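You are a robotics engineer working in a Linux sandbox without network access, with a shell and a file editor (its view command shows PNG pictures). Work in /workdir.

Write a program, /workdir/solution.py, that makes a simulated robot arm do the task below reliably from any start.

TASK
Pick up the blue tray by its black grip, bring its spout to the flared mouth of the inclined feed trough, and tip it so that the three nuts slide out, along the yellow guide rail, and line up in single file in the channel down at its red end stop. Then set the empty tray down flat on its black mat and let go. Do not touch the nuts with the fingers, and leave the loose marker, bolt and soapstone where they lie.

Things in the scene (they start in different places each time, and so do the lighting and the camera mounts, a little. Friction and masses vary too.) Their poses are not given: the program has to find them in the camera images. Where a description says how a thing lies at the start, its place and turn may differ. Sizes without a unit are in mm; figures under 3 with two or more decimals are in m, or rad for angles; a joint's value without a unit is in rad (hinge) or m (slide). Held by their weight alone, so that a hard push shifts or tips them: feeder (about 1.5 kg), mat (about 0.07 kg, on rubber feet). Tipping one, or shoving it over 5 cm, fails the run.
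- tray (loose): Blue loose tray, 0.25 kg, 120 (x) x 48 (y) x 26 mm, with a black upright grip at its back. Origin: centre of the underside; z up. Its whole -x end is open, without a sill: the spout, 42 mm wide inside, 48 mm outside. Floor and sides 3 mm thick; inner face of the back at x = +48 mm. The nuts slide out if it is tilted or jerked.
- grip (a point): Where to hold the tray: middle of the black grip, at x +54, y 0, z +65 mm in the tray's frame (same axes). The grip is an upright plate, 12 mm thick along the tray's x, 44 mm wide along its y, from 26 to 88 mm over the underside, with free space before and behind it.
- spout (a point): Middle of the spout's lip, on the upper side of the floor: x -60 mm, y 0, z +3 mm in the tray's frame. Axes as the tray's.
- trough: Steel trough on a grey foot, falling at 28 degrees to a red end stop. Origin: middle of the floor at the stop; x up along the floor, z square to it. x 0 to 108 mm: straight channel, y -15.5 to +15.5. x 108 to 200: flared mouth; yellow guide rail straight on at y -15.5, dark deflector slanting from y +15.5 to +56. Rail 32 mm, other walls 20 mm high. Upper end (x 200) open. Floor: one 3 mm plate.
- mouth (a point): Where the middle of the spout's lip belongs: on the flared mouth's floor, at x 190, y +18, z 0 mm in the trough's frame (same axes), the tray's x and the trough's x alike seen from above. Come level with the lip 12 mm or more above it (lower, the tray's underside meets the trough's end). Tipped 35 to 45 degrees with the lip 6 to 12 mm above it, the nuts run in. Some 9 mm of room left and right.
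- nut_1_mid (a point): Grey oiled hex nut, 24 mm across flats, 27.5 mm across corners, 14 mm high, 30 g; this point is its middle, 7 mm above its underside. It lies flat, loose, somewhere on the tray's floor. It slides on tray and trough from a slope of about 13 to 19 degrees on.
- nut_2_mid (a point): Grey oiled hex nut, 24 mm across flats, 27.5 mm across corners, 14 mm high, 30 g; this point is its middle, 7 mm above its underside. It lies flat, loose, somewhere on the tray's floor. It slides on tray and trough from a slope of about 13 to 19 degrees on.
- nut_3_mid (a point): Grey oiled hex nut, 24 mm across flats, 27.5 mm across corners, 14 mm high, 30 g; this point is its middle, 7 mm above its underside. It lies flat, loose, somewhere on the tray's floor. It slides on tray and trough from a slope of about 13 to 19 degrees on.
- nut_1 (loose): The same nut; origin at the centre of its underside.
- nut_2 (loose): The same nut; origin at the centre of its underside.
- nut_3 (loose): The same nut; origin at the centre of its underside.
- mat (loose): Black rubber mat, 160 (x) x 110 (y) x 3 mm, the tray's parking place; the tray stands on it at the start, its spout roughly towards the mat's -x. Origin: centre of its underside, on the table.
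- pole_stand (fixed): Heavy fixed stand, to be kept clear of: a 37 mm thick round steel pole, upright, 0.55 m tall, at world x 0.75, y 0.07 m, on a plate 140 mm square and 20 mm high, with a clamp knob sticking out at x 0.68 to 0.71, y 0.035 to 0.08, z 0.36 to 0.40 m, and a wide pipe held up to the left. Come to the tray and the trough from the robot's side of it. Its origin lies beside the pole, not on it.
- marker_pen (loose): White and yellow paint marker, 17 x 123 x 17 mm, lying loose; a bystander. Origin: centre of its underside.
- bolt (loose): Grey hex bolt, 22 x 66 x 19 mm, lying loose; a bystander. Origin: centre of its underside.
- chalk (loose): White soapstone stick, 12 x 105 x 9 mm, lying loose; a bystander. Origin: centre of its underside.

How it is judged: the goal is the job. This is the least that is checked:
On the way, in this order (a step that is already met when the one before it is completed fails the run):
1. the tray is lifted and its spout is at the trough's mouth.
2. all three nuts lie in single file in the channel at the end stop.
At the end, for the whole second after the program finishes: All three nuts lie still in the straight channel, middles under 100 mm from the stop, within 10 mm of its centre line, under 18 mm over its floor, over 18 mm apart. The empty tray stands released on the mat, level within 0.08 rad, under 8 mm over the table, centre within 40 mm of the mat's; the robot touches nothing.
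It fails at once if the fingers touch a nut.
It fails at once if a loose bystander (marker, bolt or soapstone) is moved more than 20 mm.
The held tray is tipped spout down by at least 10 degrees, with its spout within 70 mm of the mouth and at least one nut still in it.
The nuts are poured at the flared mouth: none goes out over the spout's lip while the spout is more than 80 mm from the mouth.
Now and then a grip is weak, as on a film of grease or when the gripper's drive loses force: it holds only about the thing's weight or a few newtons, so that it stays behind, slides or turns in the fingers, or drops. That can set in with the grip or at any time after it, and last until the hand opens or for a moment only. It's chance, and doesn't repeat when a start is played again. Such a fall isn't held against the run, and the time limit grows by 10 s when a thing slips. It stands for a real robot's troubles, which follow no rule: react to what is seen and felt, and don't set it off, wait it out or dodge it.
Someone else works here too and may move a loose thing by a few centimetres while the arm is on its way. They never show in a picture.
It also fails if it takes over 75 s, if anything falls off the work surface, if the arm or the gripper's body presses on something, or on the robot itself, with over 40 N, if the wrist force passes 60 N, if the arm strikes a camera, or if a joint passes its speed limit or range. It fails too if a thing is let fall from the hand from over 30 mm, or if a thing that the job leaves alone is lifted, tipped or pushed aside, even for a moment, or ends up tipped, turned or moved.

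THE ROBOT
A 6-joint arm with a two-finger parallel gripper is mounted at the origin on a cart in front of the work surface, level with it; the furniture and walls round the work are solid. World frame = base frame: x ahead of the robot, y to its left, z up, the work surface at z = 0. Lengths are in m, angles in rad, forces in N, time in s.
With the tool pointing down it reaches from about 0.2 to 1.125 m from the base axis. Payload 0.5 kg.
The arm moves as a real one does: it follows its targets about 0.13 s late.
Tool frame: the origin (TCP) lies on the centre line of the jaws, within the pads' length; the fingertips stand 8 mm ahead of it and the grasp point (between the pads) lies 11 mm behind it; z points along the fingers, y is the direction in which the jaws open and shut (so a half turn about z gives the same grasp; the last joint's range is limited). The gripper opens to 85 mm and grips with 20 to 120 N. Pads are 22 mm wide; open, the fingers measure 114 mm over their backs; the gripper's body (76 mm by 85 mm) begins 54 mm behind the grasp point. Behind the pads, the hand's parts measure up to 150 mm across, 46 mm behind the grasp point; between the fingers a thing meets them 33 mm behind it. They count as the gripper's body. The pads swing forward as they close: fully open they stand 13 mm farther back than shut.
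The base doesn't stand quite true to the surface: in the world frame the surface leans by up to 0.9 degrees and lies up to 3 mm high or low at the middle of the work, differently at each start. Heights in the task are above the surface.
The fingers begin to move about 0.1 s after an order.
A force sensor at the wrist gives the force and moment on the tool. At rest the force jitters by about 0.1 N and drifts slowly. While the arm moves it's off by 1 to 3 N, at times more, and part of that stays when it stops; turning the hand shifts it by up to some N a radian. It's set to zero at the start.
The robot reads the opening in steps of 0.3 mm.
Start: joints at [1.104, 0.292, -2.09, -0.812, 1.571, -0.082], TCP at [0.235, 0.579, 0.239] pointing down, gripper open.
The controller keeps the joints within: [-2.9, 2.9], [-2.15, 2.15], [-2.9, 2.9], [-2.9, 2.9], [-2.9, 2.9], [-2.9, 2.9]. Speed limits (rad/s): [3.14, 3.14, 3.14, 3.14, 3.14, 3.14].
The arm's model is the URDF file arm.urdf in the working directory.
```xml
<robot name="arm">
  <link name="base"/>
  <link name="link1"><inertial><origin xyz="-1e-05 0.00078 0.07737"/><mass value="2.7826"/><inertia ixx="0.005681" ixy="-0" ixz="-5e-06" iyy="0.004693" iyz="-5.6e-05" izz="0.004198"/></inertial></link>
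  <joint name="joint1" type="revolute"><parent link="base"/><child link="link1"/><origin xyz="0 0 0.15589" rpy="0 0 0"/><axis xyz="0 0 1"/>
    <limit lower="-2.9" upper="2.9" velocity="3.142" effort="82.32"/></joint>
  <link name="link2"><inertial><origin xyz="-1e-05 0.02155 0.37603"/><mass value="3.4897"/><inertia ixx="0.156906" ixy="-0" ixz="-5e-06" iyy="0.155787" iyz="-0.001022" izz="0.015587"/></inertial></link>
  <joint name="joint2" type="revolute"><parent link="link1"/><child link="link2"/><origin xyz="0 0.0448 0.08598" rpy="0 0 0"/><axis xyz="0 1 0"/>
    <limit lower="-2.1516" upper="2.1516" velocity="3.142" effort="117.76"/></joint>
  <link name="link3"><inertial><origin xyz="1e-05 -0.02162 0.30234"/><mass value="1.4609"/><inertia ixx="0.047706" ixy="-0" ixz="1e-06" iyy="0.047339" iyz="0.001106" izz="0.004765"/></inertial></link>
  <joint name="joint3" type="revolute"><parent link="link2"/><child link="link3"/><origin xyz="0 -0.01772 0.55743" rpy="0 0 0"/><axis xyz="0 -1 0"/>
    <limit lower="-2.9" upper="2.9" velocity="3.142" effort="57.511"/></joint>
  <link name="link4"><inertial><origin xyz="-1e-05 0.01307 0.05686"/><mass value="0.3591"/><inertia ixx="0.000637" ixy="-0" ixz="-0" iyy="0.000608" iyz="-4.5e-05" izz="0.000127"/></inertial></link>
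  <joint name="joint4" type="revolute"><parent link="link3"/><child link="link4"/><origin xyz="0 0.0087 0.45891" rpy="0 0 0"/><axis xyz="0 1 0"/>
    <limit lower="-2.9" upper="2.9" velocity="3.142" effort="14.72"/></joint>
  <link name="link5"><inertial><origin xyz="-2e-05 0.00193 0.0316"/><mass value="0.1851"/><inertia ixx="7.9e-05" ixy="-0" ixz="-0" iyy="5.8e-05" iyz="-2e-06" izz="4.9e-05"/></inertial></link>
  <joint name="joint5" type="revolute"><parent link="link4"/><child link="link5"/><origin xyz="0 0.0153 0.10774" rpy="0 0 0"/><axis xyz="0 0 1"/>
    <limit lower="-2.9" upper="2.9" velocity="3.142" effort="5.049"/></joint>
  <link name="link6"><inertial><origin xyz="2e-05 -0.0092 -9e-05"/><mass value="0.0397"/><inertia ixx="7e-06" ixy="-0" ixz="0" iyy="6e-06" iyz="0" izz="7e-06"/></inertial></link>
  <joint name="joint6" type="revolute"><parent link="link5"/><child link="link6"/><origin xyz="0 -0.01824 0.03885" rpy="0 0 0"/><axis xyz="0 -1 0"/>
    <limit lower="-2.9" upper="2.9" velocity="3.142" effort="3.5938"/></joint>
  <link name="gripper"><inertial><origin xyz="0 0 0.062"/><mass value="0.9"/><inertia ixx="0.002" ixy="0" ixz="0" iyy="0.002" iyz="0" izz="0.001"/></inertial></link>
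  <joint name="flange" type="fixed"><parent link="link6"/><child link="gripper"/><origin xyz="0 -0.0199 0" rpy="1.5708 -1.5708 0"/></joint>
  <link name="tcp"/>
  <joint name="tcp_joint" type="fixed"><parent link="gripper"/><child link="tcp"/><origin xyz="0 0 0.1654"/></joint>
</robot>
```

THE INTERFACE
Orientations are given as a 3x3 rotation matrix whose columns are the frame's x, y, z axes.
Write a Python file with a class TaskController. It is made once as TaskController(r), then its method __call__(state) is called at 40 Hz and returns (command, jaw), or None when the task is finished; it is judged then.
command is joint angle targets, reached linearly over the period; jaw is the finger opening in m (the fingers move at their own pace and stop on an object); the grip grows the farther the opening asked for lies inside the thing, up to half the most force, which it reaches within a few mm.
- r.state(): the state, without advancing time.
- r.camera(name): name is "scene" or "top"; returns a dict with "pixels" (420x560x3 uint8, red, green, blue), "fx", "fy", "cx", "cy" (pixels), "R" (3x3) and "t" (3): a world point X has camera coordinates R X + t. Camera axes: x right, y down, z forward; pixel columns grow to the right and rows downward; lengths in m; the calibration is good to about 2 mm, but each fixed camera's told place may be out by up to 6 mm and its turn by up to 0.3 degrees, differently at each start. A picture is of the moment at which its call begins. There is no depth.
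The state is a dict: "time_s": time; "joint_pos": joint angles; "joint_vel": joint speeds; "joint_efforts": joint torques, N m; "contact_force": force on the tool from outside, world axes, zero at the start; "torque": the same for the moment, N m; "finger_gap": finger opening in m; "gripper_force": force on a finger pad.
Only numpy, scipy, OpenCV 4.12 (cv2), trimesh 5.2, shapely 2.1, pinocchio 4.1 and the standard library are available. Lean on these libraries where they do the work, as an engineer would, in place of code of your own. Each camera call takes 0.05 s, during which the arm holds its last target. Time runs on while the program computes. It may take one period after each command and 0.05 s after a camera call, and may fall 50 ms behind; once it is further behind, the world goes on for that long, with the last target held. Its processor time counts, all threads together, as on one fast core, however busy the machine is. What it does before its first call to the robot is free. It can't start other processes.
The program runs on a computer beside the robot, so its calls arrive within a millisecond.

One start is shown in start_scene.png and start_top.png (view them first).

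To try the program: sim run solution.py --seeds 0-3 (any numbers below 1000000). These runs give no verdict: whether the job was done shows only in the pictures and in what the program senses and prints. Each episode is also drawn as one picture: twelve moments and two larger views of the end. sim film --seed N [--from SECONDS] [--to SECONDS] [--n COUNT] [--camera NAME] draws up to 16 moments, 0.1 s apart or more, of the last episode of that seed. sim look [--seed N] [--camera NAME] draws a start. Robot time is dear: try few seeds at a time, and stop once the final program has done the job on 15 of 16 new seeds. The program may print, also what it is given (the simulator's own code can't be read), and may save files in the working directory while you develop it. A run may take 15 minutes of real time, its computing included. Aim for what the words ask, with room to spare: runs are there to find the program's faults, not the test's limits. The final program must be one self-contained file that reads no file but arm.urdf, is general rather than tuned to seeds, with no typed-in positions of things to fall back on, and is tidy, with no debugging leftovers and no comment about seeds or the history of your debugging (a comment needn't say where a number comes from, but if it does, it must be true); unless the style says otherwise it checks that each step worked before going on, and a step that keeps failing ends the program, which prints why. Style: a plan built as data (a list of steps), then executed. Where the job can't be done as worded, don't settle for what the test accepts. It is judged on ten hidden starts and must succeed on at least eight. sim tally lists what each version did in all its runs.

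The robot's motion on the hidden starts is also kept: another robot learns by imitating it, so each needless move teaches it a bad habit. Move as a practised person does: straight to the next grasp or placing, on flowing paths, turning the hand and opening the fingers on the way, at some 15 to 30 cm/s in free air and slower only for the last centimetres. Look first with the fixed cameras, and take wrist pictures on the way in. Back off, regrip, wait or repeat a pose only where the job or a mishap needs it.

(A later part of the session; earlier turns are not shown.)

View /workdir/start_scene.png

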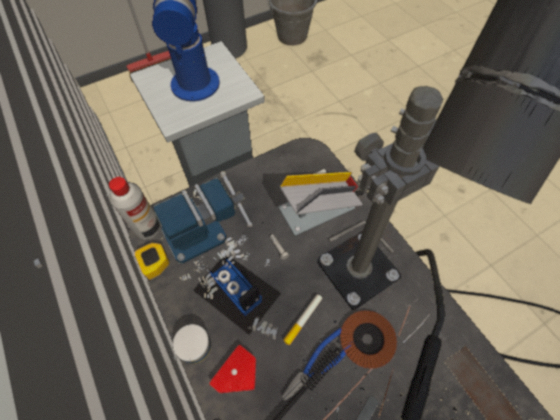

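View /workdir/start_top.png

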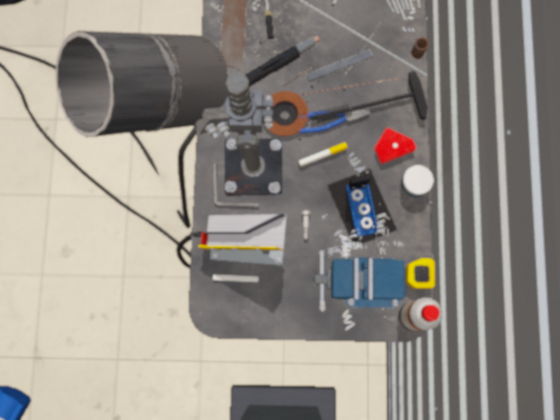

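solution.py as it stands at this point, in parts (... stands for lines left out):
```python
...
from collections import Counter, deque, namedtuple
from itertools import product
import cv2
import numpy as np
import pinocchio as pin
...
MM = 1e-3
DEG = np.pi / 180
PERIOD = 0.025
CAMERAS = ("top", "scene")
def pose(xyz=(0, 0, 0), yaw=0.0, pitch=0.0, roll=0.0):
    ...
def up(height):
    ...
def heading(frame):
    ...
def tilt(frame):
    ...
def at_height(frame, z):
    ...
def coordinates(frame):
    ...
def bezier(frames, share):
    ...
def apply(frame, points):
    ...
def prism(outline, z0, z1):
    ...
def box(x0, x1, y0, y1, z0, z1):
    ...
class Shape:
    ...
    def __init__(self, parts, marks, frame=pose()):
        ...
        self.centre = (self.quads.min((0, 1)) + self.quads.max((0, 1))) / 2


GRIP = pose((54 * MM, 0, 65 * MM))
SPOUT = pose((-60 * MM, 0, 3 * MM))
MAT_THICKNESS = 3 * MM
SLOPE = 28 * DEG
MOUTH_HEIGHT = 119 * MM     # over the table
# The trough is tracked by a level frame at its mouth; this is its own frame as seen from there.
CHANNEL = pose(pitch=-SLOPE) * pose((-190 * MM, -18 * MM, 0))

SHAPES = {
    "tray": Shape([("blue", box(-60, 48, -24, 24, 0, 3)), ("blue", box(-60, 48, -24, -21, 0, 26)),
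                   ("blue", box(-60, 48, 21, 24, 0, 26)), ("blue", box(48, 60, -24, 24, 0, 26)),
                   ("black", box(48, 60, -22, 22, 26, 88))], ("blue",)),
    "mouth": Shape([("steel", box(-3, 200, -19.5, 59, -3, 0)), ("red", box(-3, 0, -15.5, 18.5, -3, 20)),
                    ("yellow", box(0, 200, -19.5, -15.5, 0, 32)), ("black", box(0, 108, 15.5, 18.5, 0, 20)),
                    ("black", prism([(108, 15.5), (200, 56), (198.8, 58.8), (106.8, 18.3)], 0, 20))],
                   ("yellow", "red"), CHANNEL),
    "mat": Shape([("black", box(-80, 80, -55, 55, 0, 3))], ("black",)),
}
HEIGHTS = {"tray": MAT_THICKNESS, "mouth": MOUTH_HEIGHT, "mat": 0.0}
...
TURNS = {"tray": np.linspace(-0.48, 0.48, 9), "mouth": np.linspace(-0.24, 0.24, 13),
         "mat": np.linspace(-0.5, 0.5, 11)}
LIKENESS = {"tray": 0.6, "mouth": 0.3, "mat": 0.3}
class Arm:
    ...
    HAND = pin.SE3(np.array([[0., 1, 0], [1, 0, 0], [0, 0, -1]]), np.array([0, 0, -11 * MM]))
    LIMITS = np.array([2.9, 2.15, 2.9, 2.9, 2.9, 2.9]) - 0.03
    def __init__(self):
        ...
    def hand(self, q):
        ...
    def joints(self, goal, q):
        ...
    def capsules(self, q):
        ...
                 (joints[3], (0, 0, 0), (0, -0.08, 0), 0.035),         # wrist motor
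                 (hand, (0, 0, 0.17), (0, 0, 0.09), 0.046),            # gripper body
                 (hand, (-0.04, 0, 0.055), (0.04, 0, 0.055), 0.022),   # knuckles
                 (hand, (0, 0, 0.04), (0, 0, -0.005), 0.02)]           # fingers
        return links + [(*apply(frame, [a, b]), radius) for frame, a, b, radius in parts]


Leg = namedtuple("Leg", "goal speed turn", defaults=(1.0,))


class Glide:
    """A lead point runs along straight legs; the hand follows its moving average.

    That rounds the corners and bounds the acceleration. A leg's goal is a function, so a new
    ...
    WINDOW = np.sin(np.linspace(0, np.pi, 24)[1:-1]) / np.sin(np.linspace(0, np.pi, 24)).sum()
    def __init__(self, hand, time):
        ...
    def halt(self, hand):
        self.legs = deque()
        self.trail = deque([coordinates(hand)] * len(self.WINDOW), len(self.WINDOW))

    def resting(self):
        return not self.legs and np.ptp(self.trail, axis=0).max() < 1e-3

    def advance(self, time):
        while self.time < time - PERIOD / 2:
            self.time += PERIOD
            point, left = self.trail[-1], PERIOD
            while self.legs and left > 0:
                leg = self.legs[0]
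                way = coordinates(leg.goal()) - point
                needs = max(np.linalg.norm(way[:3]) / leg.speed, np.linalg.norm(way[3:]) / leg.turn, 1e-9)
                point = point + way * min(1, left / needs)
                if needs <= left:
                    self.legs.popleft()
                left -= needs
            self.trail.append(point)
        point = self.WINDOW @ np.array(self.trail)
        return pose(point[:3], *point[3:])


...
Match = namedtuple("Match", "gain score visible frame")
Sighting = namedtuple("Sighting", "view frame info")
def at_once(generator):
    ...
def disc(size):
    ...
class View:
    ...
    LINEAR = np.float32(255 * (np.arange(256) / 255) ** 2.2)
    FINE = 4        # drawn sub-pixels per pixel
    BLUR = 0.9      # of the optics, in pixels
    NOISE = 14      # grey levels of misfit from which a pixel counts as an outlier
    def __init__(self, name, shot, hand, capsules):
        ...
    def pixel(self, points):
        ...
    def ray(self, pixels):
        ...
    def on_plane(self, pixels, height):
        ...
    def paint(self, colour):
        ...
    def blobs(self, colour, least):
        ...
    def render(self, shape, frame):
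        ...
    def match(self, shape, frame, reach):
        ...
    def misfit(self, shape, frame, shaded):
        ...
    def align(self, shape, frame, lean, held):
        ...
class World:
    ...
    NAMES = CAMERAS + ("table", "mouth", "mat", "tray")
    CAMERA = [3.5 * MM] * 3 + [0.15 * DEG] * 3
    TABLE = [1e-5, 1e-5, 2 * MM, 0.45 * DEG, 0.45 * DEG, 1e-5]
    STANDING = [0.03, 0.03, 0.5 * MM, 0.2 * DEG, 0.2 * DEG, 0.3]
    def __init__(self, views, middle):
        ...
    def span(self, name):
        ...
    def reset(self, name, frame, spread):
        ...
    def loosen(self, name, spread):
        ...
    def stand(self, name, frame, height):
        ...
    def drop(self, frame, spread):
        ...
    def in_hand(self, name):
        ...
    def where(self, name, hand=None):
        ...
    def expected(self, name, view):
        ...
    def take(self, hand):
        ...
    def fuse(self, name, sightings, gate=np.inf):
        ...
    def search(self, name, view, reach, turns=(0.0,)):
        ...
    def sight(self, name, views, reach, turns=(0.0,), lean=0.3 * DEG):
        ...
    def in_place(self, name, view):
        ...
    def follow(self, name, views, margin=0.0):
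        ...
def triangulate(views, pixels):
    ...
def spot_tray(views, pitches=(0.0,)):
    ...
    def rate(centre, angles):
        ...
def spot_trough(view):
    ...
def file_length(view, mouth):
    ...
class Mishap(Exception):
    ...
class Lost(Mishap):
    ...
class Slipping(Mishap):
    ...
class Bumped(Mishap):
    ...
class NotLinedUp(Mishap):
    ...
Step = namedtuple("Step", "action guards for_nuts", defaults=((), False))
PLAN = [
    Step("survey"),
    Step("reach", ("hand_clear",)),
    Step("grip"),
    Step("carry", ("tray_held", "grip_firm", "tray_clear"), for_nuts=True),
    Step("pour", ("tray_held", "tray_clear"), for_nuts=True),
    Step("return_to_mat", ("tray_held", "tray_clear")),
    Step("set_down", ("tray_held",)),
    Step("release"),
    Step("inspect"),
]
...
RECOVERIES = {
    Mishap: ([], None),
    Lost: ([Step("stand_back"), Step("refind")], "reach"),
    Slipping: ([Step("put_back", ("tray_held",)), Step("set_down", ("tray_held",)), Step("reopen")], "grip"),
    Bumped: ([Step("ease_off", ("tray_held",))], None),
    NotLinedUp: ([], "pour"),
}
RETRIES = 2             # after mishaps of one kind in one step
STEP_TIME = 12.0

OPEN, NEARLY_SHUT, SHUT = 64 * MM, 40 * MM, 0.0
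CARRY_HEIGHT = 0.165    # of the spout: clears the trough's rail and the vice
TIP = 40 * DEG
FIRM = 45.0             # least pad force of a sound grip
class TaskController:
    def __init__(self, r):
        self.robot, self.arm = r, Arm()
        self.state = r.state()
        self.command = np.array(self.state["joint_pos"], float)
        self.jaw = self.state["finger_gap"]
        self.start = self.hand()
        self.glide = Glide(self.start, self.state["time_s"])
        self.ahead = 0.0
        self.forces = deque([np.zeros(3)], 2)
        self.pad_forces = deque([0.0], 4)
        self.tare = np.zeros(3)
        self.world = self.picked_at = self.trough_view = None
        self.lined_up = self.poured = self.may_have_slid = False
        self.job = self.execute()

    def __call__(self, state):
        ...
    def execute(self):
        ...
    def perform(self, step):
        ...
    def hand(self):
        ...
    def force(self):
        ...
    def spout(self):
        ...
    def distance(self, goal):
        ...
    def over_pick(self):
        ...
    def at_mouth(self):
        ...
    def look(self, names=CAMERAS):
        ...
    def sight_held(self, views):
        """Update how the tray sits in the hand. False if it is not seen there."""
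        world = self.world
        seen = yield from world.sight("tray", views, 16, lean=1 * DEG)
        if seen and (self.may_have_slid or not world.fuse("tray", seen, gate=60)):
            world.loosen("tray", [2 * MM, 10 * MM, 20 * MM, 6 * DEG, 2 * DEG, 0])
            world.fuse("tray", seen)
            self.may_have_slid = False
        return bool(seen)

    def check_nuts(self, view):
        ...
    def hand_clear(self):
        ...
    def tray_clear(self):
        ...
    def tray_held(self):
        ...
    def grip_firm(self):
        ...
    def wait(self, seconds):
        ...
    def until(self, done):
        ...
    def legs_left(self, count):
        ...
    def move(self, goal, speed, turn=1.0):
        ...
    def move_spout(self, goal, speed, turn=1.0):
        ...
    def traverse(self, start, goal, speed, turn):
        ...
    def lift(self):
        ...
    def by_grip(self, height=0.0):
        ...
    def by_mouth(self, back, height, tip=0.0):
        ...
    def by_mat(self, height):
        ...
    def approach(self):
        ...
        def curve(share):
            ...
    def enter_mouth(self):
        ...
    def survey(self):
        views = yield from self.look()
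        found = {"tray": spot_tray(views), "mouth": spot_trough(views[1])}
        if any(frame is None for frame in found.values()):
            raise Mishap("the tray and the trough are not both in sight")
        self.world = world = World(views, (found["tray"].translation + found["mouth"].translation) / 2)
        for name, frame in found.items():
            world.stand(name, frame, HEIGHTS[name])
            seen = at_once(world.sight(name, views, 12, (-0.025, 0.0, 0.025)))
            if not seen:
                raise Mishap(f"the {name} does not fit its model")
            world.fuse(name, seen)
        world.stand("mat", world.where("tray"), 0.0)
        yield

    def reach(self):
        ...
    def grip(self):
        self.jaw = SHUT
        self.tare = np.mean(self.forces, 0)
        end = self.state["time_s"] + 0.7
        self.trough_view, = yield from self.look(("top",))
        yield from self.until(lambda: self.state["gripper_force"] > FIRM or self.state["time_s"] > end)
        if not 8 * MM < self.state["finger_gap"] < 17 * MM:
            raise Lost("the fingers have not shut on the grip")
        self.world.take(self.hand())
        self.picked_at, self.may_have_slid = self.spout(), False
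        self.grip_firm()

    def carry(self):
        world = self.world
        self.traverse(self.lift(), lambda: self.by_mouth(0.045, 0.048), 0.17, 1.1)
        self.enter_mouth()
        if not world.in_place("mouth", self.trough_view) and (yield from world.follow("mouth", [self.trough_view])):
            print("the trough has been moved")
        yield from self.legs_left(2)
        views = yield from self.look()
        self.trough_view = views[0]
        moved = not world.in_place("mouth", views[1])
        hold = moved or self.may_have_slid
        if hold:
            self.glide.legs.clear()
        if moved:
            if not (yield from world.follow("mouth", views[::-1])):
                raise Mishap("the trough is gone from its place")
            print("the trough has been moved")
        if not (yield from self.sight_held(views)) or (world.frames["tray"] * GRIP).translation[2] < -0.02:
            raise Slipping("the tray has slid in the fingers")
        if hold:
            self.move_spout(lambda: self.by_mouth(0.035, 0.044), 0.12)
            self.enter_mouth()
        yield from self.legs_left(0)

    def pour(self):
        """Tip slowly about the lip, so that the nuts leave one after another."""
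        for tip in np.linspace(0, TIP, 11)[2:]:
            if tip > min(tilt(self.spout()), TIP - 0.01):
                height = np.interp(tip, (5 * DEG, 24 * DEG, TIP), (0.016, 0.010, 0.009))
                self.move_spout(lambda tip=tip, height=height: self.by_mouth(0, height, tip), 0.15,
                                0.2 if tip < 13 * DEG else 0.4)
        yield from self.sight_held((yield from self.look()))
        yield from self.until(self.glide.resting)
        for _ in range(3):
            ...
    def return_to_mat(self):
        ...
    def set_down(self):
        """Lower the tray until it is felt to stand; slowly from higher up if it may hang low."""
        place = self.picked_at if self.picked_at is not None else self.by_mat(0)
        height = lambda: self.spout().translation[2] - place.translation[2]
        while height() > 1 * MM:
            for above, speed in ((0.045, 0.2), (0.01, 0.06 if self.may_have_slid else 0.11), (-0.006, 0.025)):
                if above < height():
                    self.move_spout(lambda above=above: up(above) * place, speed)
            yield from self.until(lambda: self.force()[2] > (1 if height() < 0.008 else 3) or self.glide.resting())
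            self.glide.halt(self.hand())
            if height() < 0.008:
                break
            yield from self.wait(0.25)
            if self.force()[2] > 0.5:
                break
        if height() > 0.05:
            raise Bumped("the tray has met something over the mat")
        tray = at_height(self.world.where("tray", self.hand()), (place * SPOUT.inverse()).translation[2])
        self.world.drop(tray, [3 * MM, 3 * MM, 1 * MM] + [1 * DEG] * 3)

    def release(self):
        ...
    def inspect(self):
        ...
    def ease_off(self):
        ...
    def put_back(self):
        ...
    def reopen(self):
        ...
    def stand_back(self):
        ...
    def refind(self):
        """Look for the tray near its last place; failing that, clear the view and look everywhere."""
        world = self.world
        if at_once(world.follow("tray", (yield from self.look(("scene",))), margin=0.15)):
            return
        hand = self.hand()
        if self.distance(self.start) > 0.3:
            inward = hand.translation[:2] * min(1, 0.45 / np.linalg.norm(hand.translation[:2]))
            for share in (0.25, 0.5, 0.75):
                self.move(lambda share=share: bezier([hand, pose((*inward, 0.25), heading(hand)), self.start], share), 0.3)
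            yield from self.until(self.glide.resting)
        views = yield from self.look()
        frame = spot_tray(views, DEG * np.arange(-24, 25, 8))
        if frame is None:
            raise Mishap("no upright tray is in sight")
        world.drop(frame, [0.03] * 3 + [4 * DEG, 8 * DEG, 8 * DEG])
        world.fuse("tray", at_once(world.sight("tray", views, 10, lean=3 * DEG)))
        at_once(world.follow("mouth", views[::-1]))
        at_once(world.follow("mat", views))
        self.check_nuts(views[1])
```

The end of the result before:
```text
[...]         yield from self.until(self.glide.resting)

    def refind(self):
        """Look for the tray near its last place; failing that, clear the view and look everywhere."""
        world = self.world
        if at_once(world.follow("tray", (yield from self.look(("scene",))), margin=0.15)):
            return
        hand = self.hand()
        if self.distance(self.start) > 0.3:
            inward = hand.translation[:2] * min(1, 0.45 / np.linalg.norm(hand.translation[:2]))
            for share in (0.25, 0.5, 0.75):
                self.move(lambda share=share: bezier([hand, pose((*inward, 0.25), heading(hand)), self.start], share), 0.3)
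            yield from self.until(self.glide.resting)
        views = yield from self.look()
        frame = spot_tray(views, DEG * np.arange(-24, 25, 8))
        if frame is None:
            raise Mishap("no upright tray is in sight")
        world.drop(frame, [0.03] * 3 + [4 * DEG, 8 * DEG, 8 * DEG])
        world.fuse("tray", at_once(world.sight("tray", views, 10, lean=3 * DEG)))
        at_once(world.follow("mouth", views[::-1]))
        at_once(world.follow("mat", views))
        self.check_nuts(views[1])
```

```bash
cd /workdir; cat > dev/tv.py <<'E'
import sys,pickle,glob,copy; sys.path.insert(0,'.')
import solution; from solution import *
np.set_printoptions(precision=1,suppress=True,linewidth=200)
a=Arm(); om=View.misfit; SH=[False]
View.misfit=lambda s,sh,f,shaded:om(s,sh,f,shaded or SH[0])
class R:
    def __init__(s,d): s.d=d; s.k=0
    def state(s): return s.d['log'][0][0]
    def camera(s,n): return [c for m,_,c in s.d['shots'] if m==n][0]
for f in sorted(glob.glob('data/run_*.pkl')):
    d=pickle.load(open(f,'rb')); V=[]
    for n,st,c in d['shots']:
        q=np.array(st['joint_pos']); V.append(View(n,c,a.hand(q),a.capsules(q)))
    tops=[i for i,v in enumerate(V) if v.name=='top']; L4=[V[tops[1]]]; L5=[V[tops[-2]+1],V[tops[-2]]]
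    SH[0]=False; c=TaskController(R(d)); list(c.survey()); ref=c.world.where('mouth'); o=[]
    for sh in (False,True):
        SH[0]=sh
        for vs in (L4,L5):
            w=copy.deepcopy(c.world); w.frames['mouth']=w.frames['mouth']*pose((.005,.01,0),.03); ok=at_once(w.follow('mouth',vs)); e=ref.actInv(w.where('mouth'))
            o.append(np.r_[e.translation[:2]*1e3,heading(e)/DEG] if ok else None)
    print(f[9:15],*o)
E
python3 dev/tv.py
```

```text
004687 None [ 27.1 -17.1   0.3] None [ 26.2 -16.6   0.3]
332ae2 None [-0.  -0.2 -0.1] None [-0.8 -0.4 -0.2]
9874eb None [ 0.6 -0.   0. ] None [-0.3 -0.4  0.1]
bcc3ba [ 0.3 -3.4 -0.1] [ 0.5 -0.2  0. ] [-0.1 -4.9 -0.7] [-0.5  0.6  0.4]
d9d3b9 [ 0.5 -0.1 -0.1] [ 0.6 -0.5  0.1] [-1.   0.9  0.2] [-1.1  0.3  0.2]
da68e6 None [-0.4 -0.2 -0. ] None [-0.7 -0.6 -0.2]
df7a22 [ 5.4 19.3  0.1] [ 5.8 19.2  0. ] [ 4.5 18.8 -0.1] [ 4.4 19.1 -0.2]
e0b618 None [-0. -0. -0.] None [-1.3 -0.2 -0.2]
```

```bash
cd /workdir; python3 - <<'E'
s=open('solution.py').read()
def rep(a,b):
    global s
    assert s.count(a)==1,(s.count(a),a); s=s.replace(a,b)
def between(a,b,new):
    global s
    i=s.index(a); j=s.index(b,i) if b else len(s); s=s[:i]+new+s[j:]
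rep('''    def advance(self, time):
''','''    def advance(self, time):
        self.time = max(self.time, time - 4 * PERIOD)      # no leap after a long computation
''')
rep('''        world.stand("mat", world.where("tray"), 0.0)
        yield
''','''        world.stand("mat", world.where("tray"), 0.0)
''')
rep("MOUTH_HEIGHT = 119 * MM     # over the table","MOUTH_HEIGHT = 119 * MM     # over the table: the feeder's own build, measured in pictures")
rep("self.world = self.picked_at = self.trough_view = None","self.world = self.picked_at = None\n        self.trough_views = []")
rep('''self.trough_view, = yield from self.look(("top",))''','''self.trough_views = yield from self.look(("scene", "top"))''')
between("    def carry(","    def pour(",'''    def carry(self):
        """Bring the spout to the mouth; look at the trough and the held tray just before going in."""
        world = self.world
        self.traverse(self.lift(), lambda: self.by_mouth(0.045, 0.048), 0.17, 1.1)
        self.enter_mouth()
        moved_early = not all(world.in_place("mouth", view) for view in self.trough_views)
        if moved_early and (yield from world.follow("mouth", self.trough_views)):
            print("the trough has been moved")
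        yield from self.legs_left(2)
        views = self.trough_views = (yield from self.look())[::-1]
        moved_late = not world.in_place("mouth", views[0])
        hold = moved_late or self.may_have_slid
        if hold:
            self.glide.legs.clear()
        if moved_late:
            if not (yield from world.follow("mouth", views)):
                raise Mishap("the trough is gone from its place")
            print("the trough has been moved")
        if not (yield from self.sight_held(views)) or (world.frames["tray"] * GRIP).translation[2] < -0.02:
            raise Slipping("the tray has slid in the fingers")
        if hold:
            self.move_spout(lambda: self.by_mouth(0.035, 0.044), 0.12)
            self.enter_mouth()
        if moved_early and not moved_late:      # the arm hid part of it in the earlier pictures
            world.loosen("mouth", [4 * MM, 4 * MM, 0, 0, 0, 1 * DEG])
            world.fuse("mouth", (yield from world.sight("mouth", views, 4)))
        yield from self.legs_left(0)

''')
rep('''            self.may_have_slid = False
        return bool(seen)''','''            self.may_have_slid = len(seen) < 2      # one view leaves its height in doubt
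        return bool(seen)''')
rep("(-0.006, 0.025)","(-0.009, 0.025)")
rep("RETRIES = 2 ","RETRIES = 3 ")
rep('''            for share in (0.25, 0.5, 0.75):
                self.move(lambda share=share: bezier([hand, pose((*inward, 0.25), heading(hand)), self.start], share), 0.3)
''','''            curve = [hand, pose((*inward, 0.25), heading(hand)), self.start]
            for share in (0.25, 0.5, 0.75):
                self.move(lambda share=share: bezier(curve, share), 0.3)
''')
rep('''Leg = namedtuple("Leg", "goal speed turn", defaults=(1.0,))''','''Leg = namedtuple("Leg", "goal speed turn")''')
open('solution.py','w').write(s)
E
sed -n 305,690p solution.py; sim run solution.py --seeds 200-207
```

```text
        behind = (cv2.GaussianBlur(image * outside[..., None], (0, 0), 1.5)
                  / (cv2.GaussianBlur(outside, (0, 0), 1.5)[..., None] + 1e-9))
        use = (cover[..., 0] < 0.98) & (free > 0)
        if shape is SHAPES["tray"]:
            inside = cover[..., 1:] @ shape.marked[faces, 0] > 0.7
            nuts = inside & (rgb[..., 0] > 0.6 * rgb[..., 2]) & (rgb[..., 0] > 70)
            use &= cv2.dilate(np.uint8(nuts), disc(5)) == 0
        else:
            use &= cv2.dilate(self.paint("blue")[window], disc(5)) == 0
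        if use.sum() < 30:
            return np.zeros((6, 6)), np.zeros(6)
        share, behind = cover[use][:, 1:], behind[use]
        own = image[use] - cover[use][:, :1] * behind
        gain = (2.2 * (np.maximum(rgb[use].max(1), 50) / 255) ** 1.2 * self.NOISE) ** -2 / 3
        weight = gain
        for _ in range(3):      # each face takes the colour that fits it best
            weighted = share.T * weight
            colours = np.linalg.solve(weighted @ share + 1e-4 * np.eye(len(faces)),
                                      weighted @ own + 1e-4 * np.median(image[use], 0)).clip(0, 255)
            residual = own - share @ colours
            weight = gain / (1 + gain * (residual ** 2).sum(1))
        drawn = cover[..., 1:] @ colours
        rays = self.ray(np.argwhere(use)[:, ::-1] + (window[1].start, window[0].start))
        quads, normals = apply(frame, shape.quads[faces]), shape.normals[faces] @ frame.rotation.T
        depth = np.clip((normals * quads[:, 0]).sum(1) / np.minimum(rays @ normals.T, -1e-12),
                        quads[..., 2].min(1), quads[..., 2].max(1))
        depth = (depth * share).sum(1, keepdims=True) / share.sum(1, keepdims=True)
        points = apply(frame.inverse(), rays * depth)
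        J = 0
        for k in range(2):
            slope = np.gradient(drawn, axis=1 - k)[use] + np.gradient(cover[..., 0], axis=1 - k)[use][:, None] * behind
            flow = (frame.rotation[k] - rays[:, k:k + 1] * frame.rotation[2]) * self.focal[k] / depth
            J = J - slope[:, :, None] * np.c_[flow, np.cross(points, flow)][:, None]
        if shaded:      # shadows change the brightness, so go mostly by the tint
            tint = image[use] - residual + 1
            tint /= np.linalg.norm(tint, axis=1, keepdims=True)
            damp = np.eye(3) - 0.9 * tint[:, :, None] * tint[:, None, :]
            residual, J = (damp @ residual[..., None])[..., 0], damp @ J
            weight = gain / (1 + gain * (residual ** 2).sum(1))
        weighted = (J * weight[:, None, None]).reshape(-1, 6).T
        return weighted @ J.reshape(-1, 6), weighted @ residual.ravel()

    def align(self, shape, frame, lean, held):
        """Refine a pose that is within a pixel or two: (pose, information on its twist)."""
        sight = frame.actInv(np.zeros(3)) - shape.centre
        along = np.outer(sight, sight) / (sight @ sight)
        prior = np.diag([(4 * MM) ** -2] * 3 + [lean ** -2] * 2 + [(1 * DEG if held else 6 * DEG) ** -2])
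        prior[:3, :3] += along / (1 * MM) ** 2
        twist = np.zeros(6)
        for k in range(8):
            info, pull = self.misfit(shape, frame * pin.exp6(twist), shaded=held)
            twist += 1.3 * np.linalg.solve(info + prior, pull - prior @ twist)
            if k % 2:
                yield
        floor = np.zeros((6, 6))    # what the model's own faults leave uncertain
        floor[:3, :3] = (0.5 * MM) ** 2 * np.eye(3) + (40 * MM) ** 2 * along
        floor[3:, 3:] = (2 * DEG) ** 2 * (np.eye(3) - along) + (0.3 * DEG) ** 2 * along
        lever = pose(shape.centre).action
        return frame * pin.exp6(twist), np.linalg.solve(np.eye(6) + info @ lever @ floor @ lever.T, info)


class World:
    """Error-state Kalman filter over the poses of the cameras, the table and the things on it."""

    NAMES = CAMERAS + ("table", "mouth", "mat", "tray")
    CAMERA = [3.5 * MM] * 3 + [0.15 * DEG] * 3
    TABLE = [1e-5, 1e-5, 2 * MM, 0.45 * DEG, 0.45 * DEG, 1e-5]
    STANDING = [0.03, 0.03, 0.5 * MM, 0.2 * DEG, 0.2 * DEG, 0.3]

    def __init__(self, views, middle):
        self.frames, self.held = {}, False
        self.cov = np.eye(6 * len(self.NAMES))
        for view in views:
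            self.reset(view.name, view.told, self.CAMERA)
        self.reset("table", pose((*middle[:2], 0)), self.TABLE)

    def span(self, name):
        start = 6 * self.NAMES.index(name)
        return slice(start, start + 6)

    def reset(self, name, frame, spread):
        span = self.span(name)
        self.frames[name] = frame
        self.cov[span], self.cov[:, span] = 0, 0
        self.cov[span, span] = np.diag(np.square(spread))

    def loosen(self, name, spread):
        self.cov[self.span(name), self.span(name)] += np.diag(np.square(spread))

    def stand(self, name, frame, height):
        """Start a thing afresh at about this pose, upright at a height over the table."""
        x, y, _ = self.frames["table"].actInv(frame.translation)
        self.reset(name, pose((x, y, height), heading(frame)), self.STANDING)

    def drop(self, frame, spread):
        """Start the tray afresh at about this pose, out of the hand."""
        self.held = False
        self.reset("tray", self.frames["table"].actInv(frame), spread)

    def in_hand(self, name):
        return name == "tray" and self.held

    def where(self, name, hand=None):
        return (hand if self.in_hand(name) else self.frames["table"]) * self.frames[name]

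    def expected(self, name, view):
        return self.frames[view.name].actInv(self.where(name, view.hand))

    def take(self, hand):
        """The jaws have shut: they centre and square the grip; its other offsets carry over."""
        span, free = self.span("tray"), np.array([0, 1, 1, 1, 0, 0])
        F = np.eye(len(self.cov))
        F[span, self.span("table")] = self.frames["tray"].actionInverse
        F[span] = GRIP.action @ (free[:, None] * (GRIP.actionInverse @ F[span]))
        self.cov = F @ self.cov @ F.T
        play = np.diag(np.square([0.5 * MM, 1 * MM, 0.5 * MM, 0.5 * DEG, 0.7 * DEG, 0.5 * DEG]))
        self.cov[span, span] += GRIP.action @ play @ GRIP.action.T
        offsets = pin.log6(hand.actInv(self.where("tray") * GRIP)).vector
        self.frames["tray"] = pin.exp6(free * offsets) * GRIP.inverse()
        self.held = True

    def fuse(self, name, sightings, gate=np.inf):
        """Take in sightings of one thing, unless their chi-square is over the gate. True if taken."""
        total, pull, surprise = np.linalg.inv(self.cov), np.zeros(len(self.cov)), 0.0
        for view, seen, info in sightings:
            expected = self.expected(name, view)
            J = np.zeros((6, len(self.cov)))
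            J[:, self.span(name)] = np.eye(6)
            J[:, self.span(view.name)] = -expected.actionInverse
            if not self.in_hand(name):
                J[:, self.span("table")] = self.frames[name].actionInverse
            error = pin.log6(expected.actInv(seen)).vector
            total += J.T @ info @ J
            pull += J.T @ info @ error
            surprise += error @ info @ error
        change = np.linalg.solve(total, pull)
        if surprise - pull @ change > gate:
            return False
        self.cov = np.linalg.inv(total)
        for other in self.frames:
            self.frames[other] = self.frames[other] * pin.exp6(change[self.span(other)])
        return True

    def search(self, name, view, reach, turns=(0.0,)):
        """The best match of a thing near where it is expected; None if it doesn't show there."""
        tries = []
        for turn in turns:
            tries.append(view.match(SHAPES[name], self.expected(name, view) * pose(yaw=turn), reach))
            if len(tries) % 4 == 0:
                yield
        best = max(tries, key=lambda match: match.gain)
        return best if best.score > 0.1 and best.visible > 0.3 else None

    def sight(self, name, views, reach, turns=(0.0,), lean=0.3 * DEG):
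        """Sightings of a thing in those views that show it."""
        found = []
        for view in views:
            match = yield from self.search(name, view, reach, turns)
            if match:
                frame, info = yield from view.align(SHAPES[name], match.frame, lean, self.in_hand(name))
                found.append(Sighting(view, frame, info))
        return found

    def in_place(self, name, view):
        """Whether a thing is where it was, as far as this view can tell."""
        still, best = (view.match(SHAPES[name], self.expected(name, view), reach) for reach in (1, 20))
        return still.visible < 0.3 or (still.score > 0.15 and still.gain > 0.92 * best.gain)

    def follow(self, name, views, margin=0.0):
        """Find a standing thing that may have been shifted a few centimetres. True if it was found."""
        for view in views:
            match = yield from self.search(name, view, 28, TURNS[name])
            if match and match.score > LIKENESS[name] + margin:
                eye, seen = self.frames[view.name].translation, self.frames[view.name] * match.frame
                along = (self.where(name).translation[2] - eye[2]) / (seen.translation[2] - eye[2])
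                self.stand(name, pose(eye + along * (seen.translation - eye), heading(seen)), HEIGHTS[name])
                if name != "mat":
                    self.fuse(name, (yield from self.sight(name, views, 4)))
                return True
        return False


def triangulate(views, pixels):
    """The world point nearest the rays through one pixel of each view, and how far it lies off them."""
    across = []
    for view, pixel in zip(views, pixels):
        ray = view.told.rotation @ view.ray(pixel)
        across.append(np.eye(3) - np.outer(ray, ray) / (ray @ ray))
    offsets = np.concatenate([a @ view.told.translation for a, view in zip(across, views)])
    point = np.linalg.lstsq(np.vstack(across), offsets, rcond=None)[0]
    return point, np.linalg.norm(np.vstack(across) @ point - offsets)


def spot_tray(views, pitches=(0.0,)):
    """Rough pose of the blue blob most like an upright tray in both views, or None."""
    shape = SHAPES["tray"]

    def rate(centre, angles):
        frame = pose(centre, *angles) * pose((0, 0, -13 * MM))
        matches = [view.match(shape, view.told.actInv(frame), 9) for view in views]
        origin, _ = triangulate(views, [v.pixel(m.frame.translation) for v, m in zip(views, matches)])
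        return Match(sum(m.gain for m in matches), min(m.score for m in matches), 1.0, pose(origin, *angles))

    tries = []
    for pair in product(*(view.blobs("blue", 200) for view in views)):
        centre, miss = triangulate(views, [blob.mean(0) for blob in pair])
        if miss < 0.025 and -0.03 < centre[2] < 0.2:
            axis = np.linalg.eigh(np.cov(views[0].on_plane(pair[0], centre[2])[:, :2].T))[1][:, 1]
            yaws = np.arctan2(axis[1], axis[0]) + np.add.outer((0, np.pi), np.linspace(-0.16, 0.16, 5)).ravel()
            tries += [rate(centre, angles) for angles in product(yaws, pitches)]
    best = max(tries, key=lambda match: match.gain, default=None)
    return best.frame if best and best.score > LIKENESS["tray"] else None


def spot_trough(view):
    """Rough pose of the mouth, from the yellow rail with the red stop at its end."""
    stop_at, rail_at = apply(CHANNEL, MM * np.array([(0, 0, 10), (100, -15.5, 16)]))
    reds, tries = view.blobs("red", 8), []
    for rail in view.blobs("yellow", 100):
        for red in reds:
            if np.linalg.norm(rail - red.mean(0), axis=1).min() > 12:
                continue
            stop = view.on_plane(red.mean(0), MOUTH_HEIGHT + stop_at[2])
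            way = view.on_plane(rail.mean(0), MOUTH_HEIGHT + rail_at[2]) - stop
            yaw = np.arctan2(way[1], way[0]) - np.arctan2(*(rail_at - stop_at)[1::-1])
            for turn in np.linspace(-0.12, 0.12, 7):
                tries.append(view.match(SHAPES["mouth"], view.told.actInv(pose(stop, yaw + turn) * pose(-stop_at)), 8))
    best = max(tries, key=lambda match: match.score, default=None)
    return view.told * best.frame if best and best.score > LIKENESS["mouth"] else None


def file_length(view, mouth):
    """How far from the stop nuts hide the foot of the yellow rail; None if the arm is in the way."""
    x, y = np.meshgrid(np.arange(10, 125), np.arange(-24, 3))
    tops = apply(mouth * CHANNEL, MM * np.dstack([x, y, np.full(x.shape, 14)]))
    sample = lambda image: cv2.remap(np.float32(image), np.float32(view.pixel(tops)), None, cv2.INTER_LINEAR)
    if sample(view.free).min() < 1:
        return None
    colour = sample(view.hsv[..., 1])
    bare = np.clip(2 * colour / np.median(colour[:3]) - 0.5, 0, 1).sum(0)      # mm of rail in sight
    hidden = np.percentile(bare[x[0] > 90], 75) - bare > 3.3
    return MM * x[0][hidden].max() if hidden[x[0] < 60].mean() > 0.3 else 0.0


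# ---------------------------------------------------------------- the job

class Mishap(Exception):
    """A step did not work. Its kind decides how the plan goes on."""


class Lost(Mishap):
    """The tray is neither in the hand nor where it was thought to be."""


class Slipping(Mishap):
    """The tray is still between the fingers, but not firmly."""


class Bumped(Mishap):
    """The held tray has met something."""


class NotLinedUp(Mishap):
    """The nuts are not all at the stop."""


# A step is a method of the controller; its guards are checked in every period while it runs.
Step = namedtuple("Step", "action guards for_nuts", defaults=((), False))

PLAN = [
    Step("survey"),
    Step("reach", ("hand_clear",)),
    Step("grip"),
    Step("carry", ("tray_held", "grip_firm", "tray_clear"), for_nuts=True),
    Step("pour", ("tray_held", "tray_clear"), for_nuts=True),
    Step("return_to_mat", ("tray_held", "tray_clear")),
    Step("set_down", ("tray_held",)),
    Step("release"),
    Step("inspect"),
]

# For each kind of mishap: the steps to put in, and where the plan resumes (None: at the failed step).
RECOVERIES = {
    Mishap: ([], None),
    Lost: ([Step("stand_back"), Step("refind")], "reach"),
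    Slipping: ([Step("put_back", ("tray_held",)), Step("set_down", ("tray_held",)), Step("reopen")], "grip"),
    Bumped: ([Step("ease_off", ("tray_held",))], None),
    NotLinedUp: ([], "pour"),
}
RETRIES = 3             # after mishaps of one kind in one step
STEP_TIME = 12.0

OPEN, NEARLY_SHUT, SHUT = 64 * MM, 40 * MM, 0.0
CARRY_HEIGHT = 0.165    # of the spout: clears the trough's rail and the vice
TIP = 40 * DEG
FIRM = 45.0             # least pad force of a sound grip


class TaskController:
    def __init__(self, r):
        self.robot, self.arm = r, Arm()
        self.state = r.state()
        self.command = np.array(self.state["joint_pos"], float)
        self.jaw = self.state["finger_gap"]
        self.start = self.hand()
        self.glide = Glide(self.start, self.state["time_s"])
        self.ahead = 0.0
        self.forces = deque([np.zeros(3)], 2)
        self.pad_forces = deque([0.0], 4)
        self.tare = np.zeros(3)
        self.world = self.picked_at = None
        self.trough_views = []
        self.lined_up = self.poured = self.may_have_slid = False
        self.job = self.execute()

    def __call__(self, state):
        self.state = state
        self.forces.append(np.array(state["contact_force"], float))
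        self.pad_forces.append(state["gripper_force"])
        if next(self.job, "ended") == "ended":
            return None
        goal = self.glide.advance(self.robot.state()["time_s"] + PERIOD + self.ahead)
        step = self.arm.joints(goal, self.command) - self.command
        self.command = self.command + step / max(1, np.abs(step).max() / (2.4 * PERIOD))
        return self.command.copy(), self.jaw

    def execute(self):
        todo, mishaps = deque(PLAN), Counter()
        while todo:
            step = todo[0]
            try:
                yield from self.perform(step)
                todo.popleft()
            except Mishap as mishap:
                print(f"{self.state['time_s']:.1f} s, {step.action}: {mishap}")
                self.ahead = 0.0
                self.glide.legs.clear()
                if isinstance(mishap, (Lost, Bumped)):
                    self.glide.halt(self.hand())
                mishaps[step.action, type(mishap)] += 1
                if mishaps[step.action, type(mishap)] <= RETRIES:
                    extra, resume = RECOVERIES[type(mishap)]
                    rest = PLAN[[s.action for s in PLAN].index(resume):] if resume else list(todo)
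                    todo = deque(extra + rest)
                elif isinstance(mishap, NotLinedUp):
                    self.poured = True      # nothing more to try; the tray is parked before ending
                else:
                    print(f"giving up: {step.action} keeps failing")
                    return
        print("done" if self.lined_up else "failed: the three nuts are not seen in file at the stop")

    def perform(self, step):
        if step.for_nuts and self.poured:
            return
        end = self.state["time_s"] + STEP_TIME
        for _ in getattr(self, step.action)():
            yield
            for guard in step.guards:
                getattr(self, guard)()
            if self.state["time_s"] > end:
                raise Mishap("it takes too long")

    # -------- sensing

    def hand(self):
        return self.arm.hand(np.array(self.state["joint_pos"], float))

    def force(self):
        return np.mean(self.forces, 0) - self.tare

    def spout(self):
        return self.world.where("tray", self.hand()) * SPOUT

    def distance(self, goal):
        return np.linalg.norm(self.hand().translation - goal.translation)

    def over_pick(self):
        return np.linalg.norm((self.spout().translation - self.picked_at.translation)[:2]) < 0.01

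    def at_mouth(self):
        spout = self.spout()
        return tilt(spout) > 10 * DEG and np.linalg.norm(spout.translation - self.by_mouth(0, 0).translation) < 0.07

    def look(self, names=CAMERAS):
        """Take pictures. The target is led a little first, to even out the hold during each."""
        views = []
seed 200: ran (17.57 s, 0.22 s of it while the program computed)
  peaks (forces smoothed over 0.04 s; joint_speed as a share of its limit): {'wrist_N': 11.39, 'joint_speed': 0.4}
  printed:
    done
seed 201: ran (17.26 s, 0.21 s of it while the program computed)
  peaks (forces smoothed over 0.04 s; joint_speed as a share of its limit): {'wrist_N': 6.91, 'joint_speed': 0.44}
  printed:
    done
seed 202: ran (17.0 s, 0.2 s of it while the program computed)
  peaks (forces smoothed over 0.04 s; joint_speed as a share of its limit): {'wrist_N': 8.07, 'joint_speed': 0.47}
  printed:
    done
seed 203: ran (18.37 s, 0.2 s of it while the program computed)
  peaks (forces smoothed over 0.04 s; joint_speed as a share of its limit): {'wrist_N': 9.45, 'joint_speed': 0.48}
  printed:
    5.7 s, carry: the grip has weakened
    done
seed 204: ran (17.42 s, 0.2 s of it while the program computed)
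  peaks (forces smoothed over 0.04 s; joint_speed as a share of its limit): {'wrist_N': 10.52, 'joint_speed': 0.46}
  printed:
    done
seed 205: ran (17.01 s, 0.18 s of it while the program computed)
  peaks (forces smoothed over 0.04 s; joint_speed as a share of its limit): {'wrist_N': 11.58, 'joint_speed': 0.37}
  printed:
    done
seed 206: ran (18.33 s, 0.21 s of it while the program computed)
  peaks (forces smoothed over 0.04 s; joint_speed as a share of its limit): {'wrist_N': 9.2, 'joint_speed': 0.46}
  printed:
    done
seed 207: ran (18.04 s, 0.19 s of it while the program computed)
  peaks (forces smoothed over 0.04 s; joint_speed as a share of its limit): {'wrist_N': 8.79, 'joint_speed': 0.48}; upsets: ['feeder was moved 16 mm at 1.8 s']
  printed:
    the trough has been moved
    done
seed 200 drawn, picture: /workdir/pics/film_76_200.png
seed 201 drawn, picture: /workdir/pics/film_76_201.png
seed 202 drawn, picture: /workdir/pics/film_76_202.png
seed 203 drawn, picture: /workdir/pics/film_76_203.png
seed 204 drawn, picture: /workdir/pics/film_76_204.png
seed 205 drawn, picture: /workdir/pics/film_76_205.png
seed 206 drawn, picture: /workdir/pics/film_76_206.png
seed 207 drawn, picture: /workdir/pics/film_76_207.png
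8 run
```

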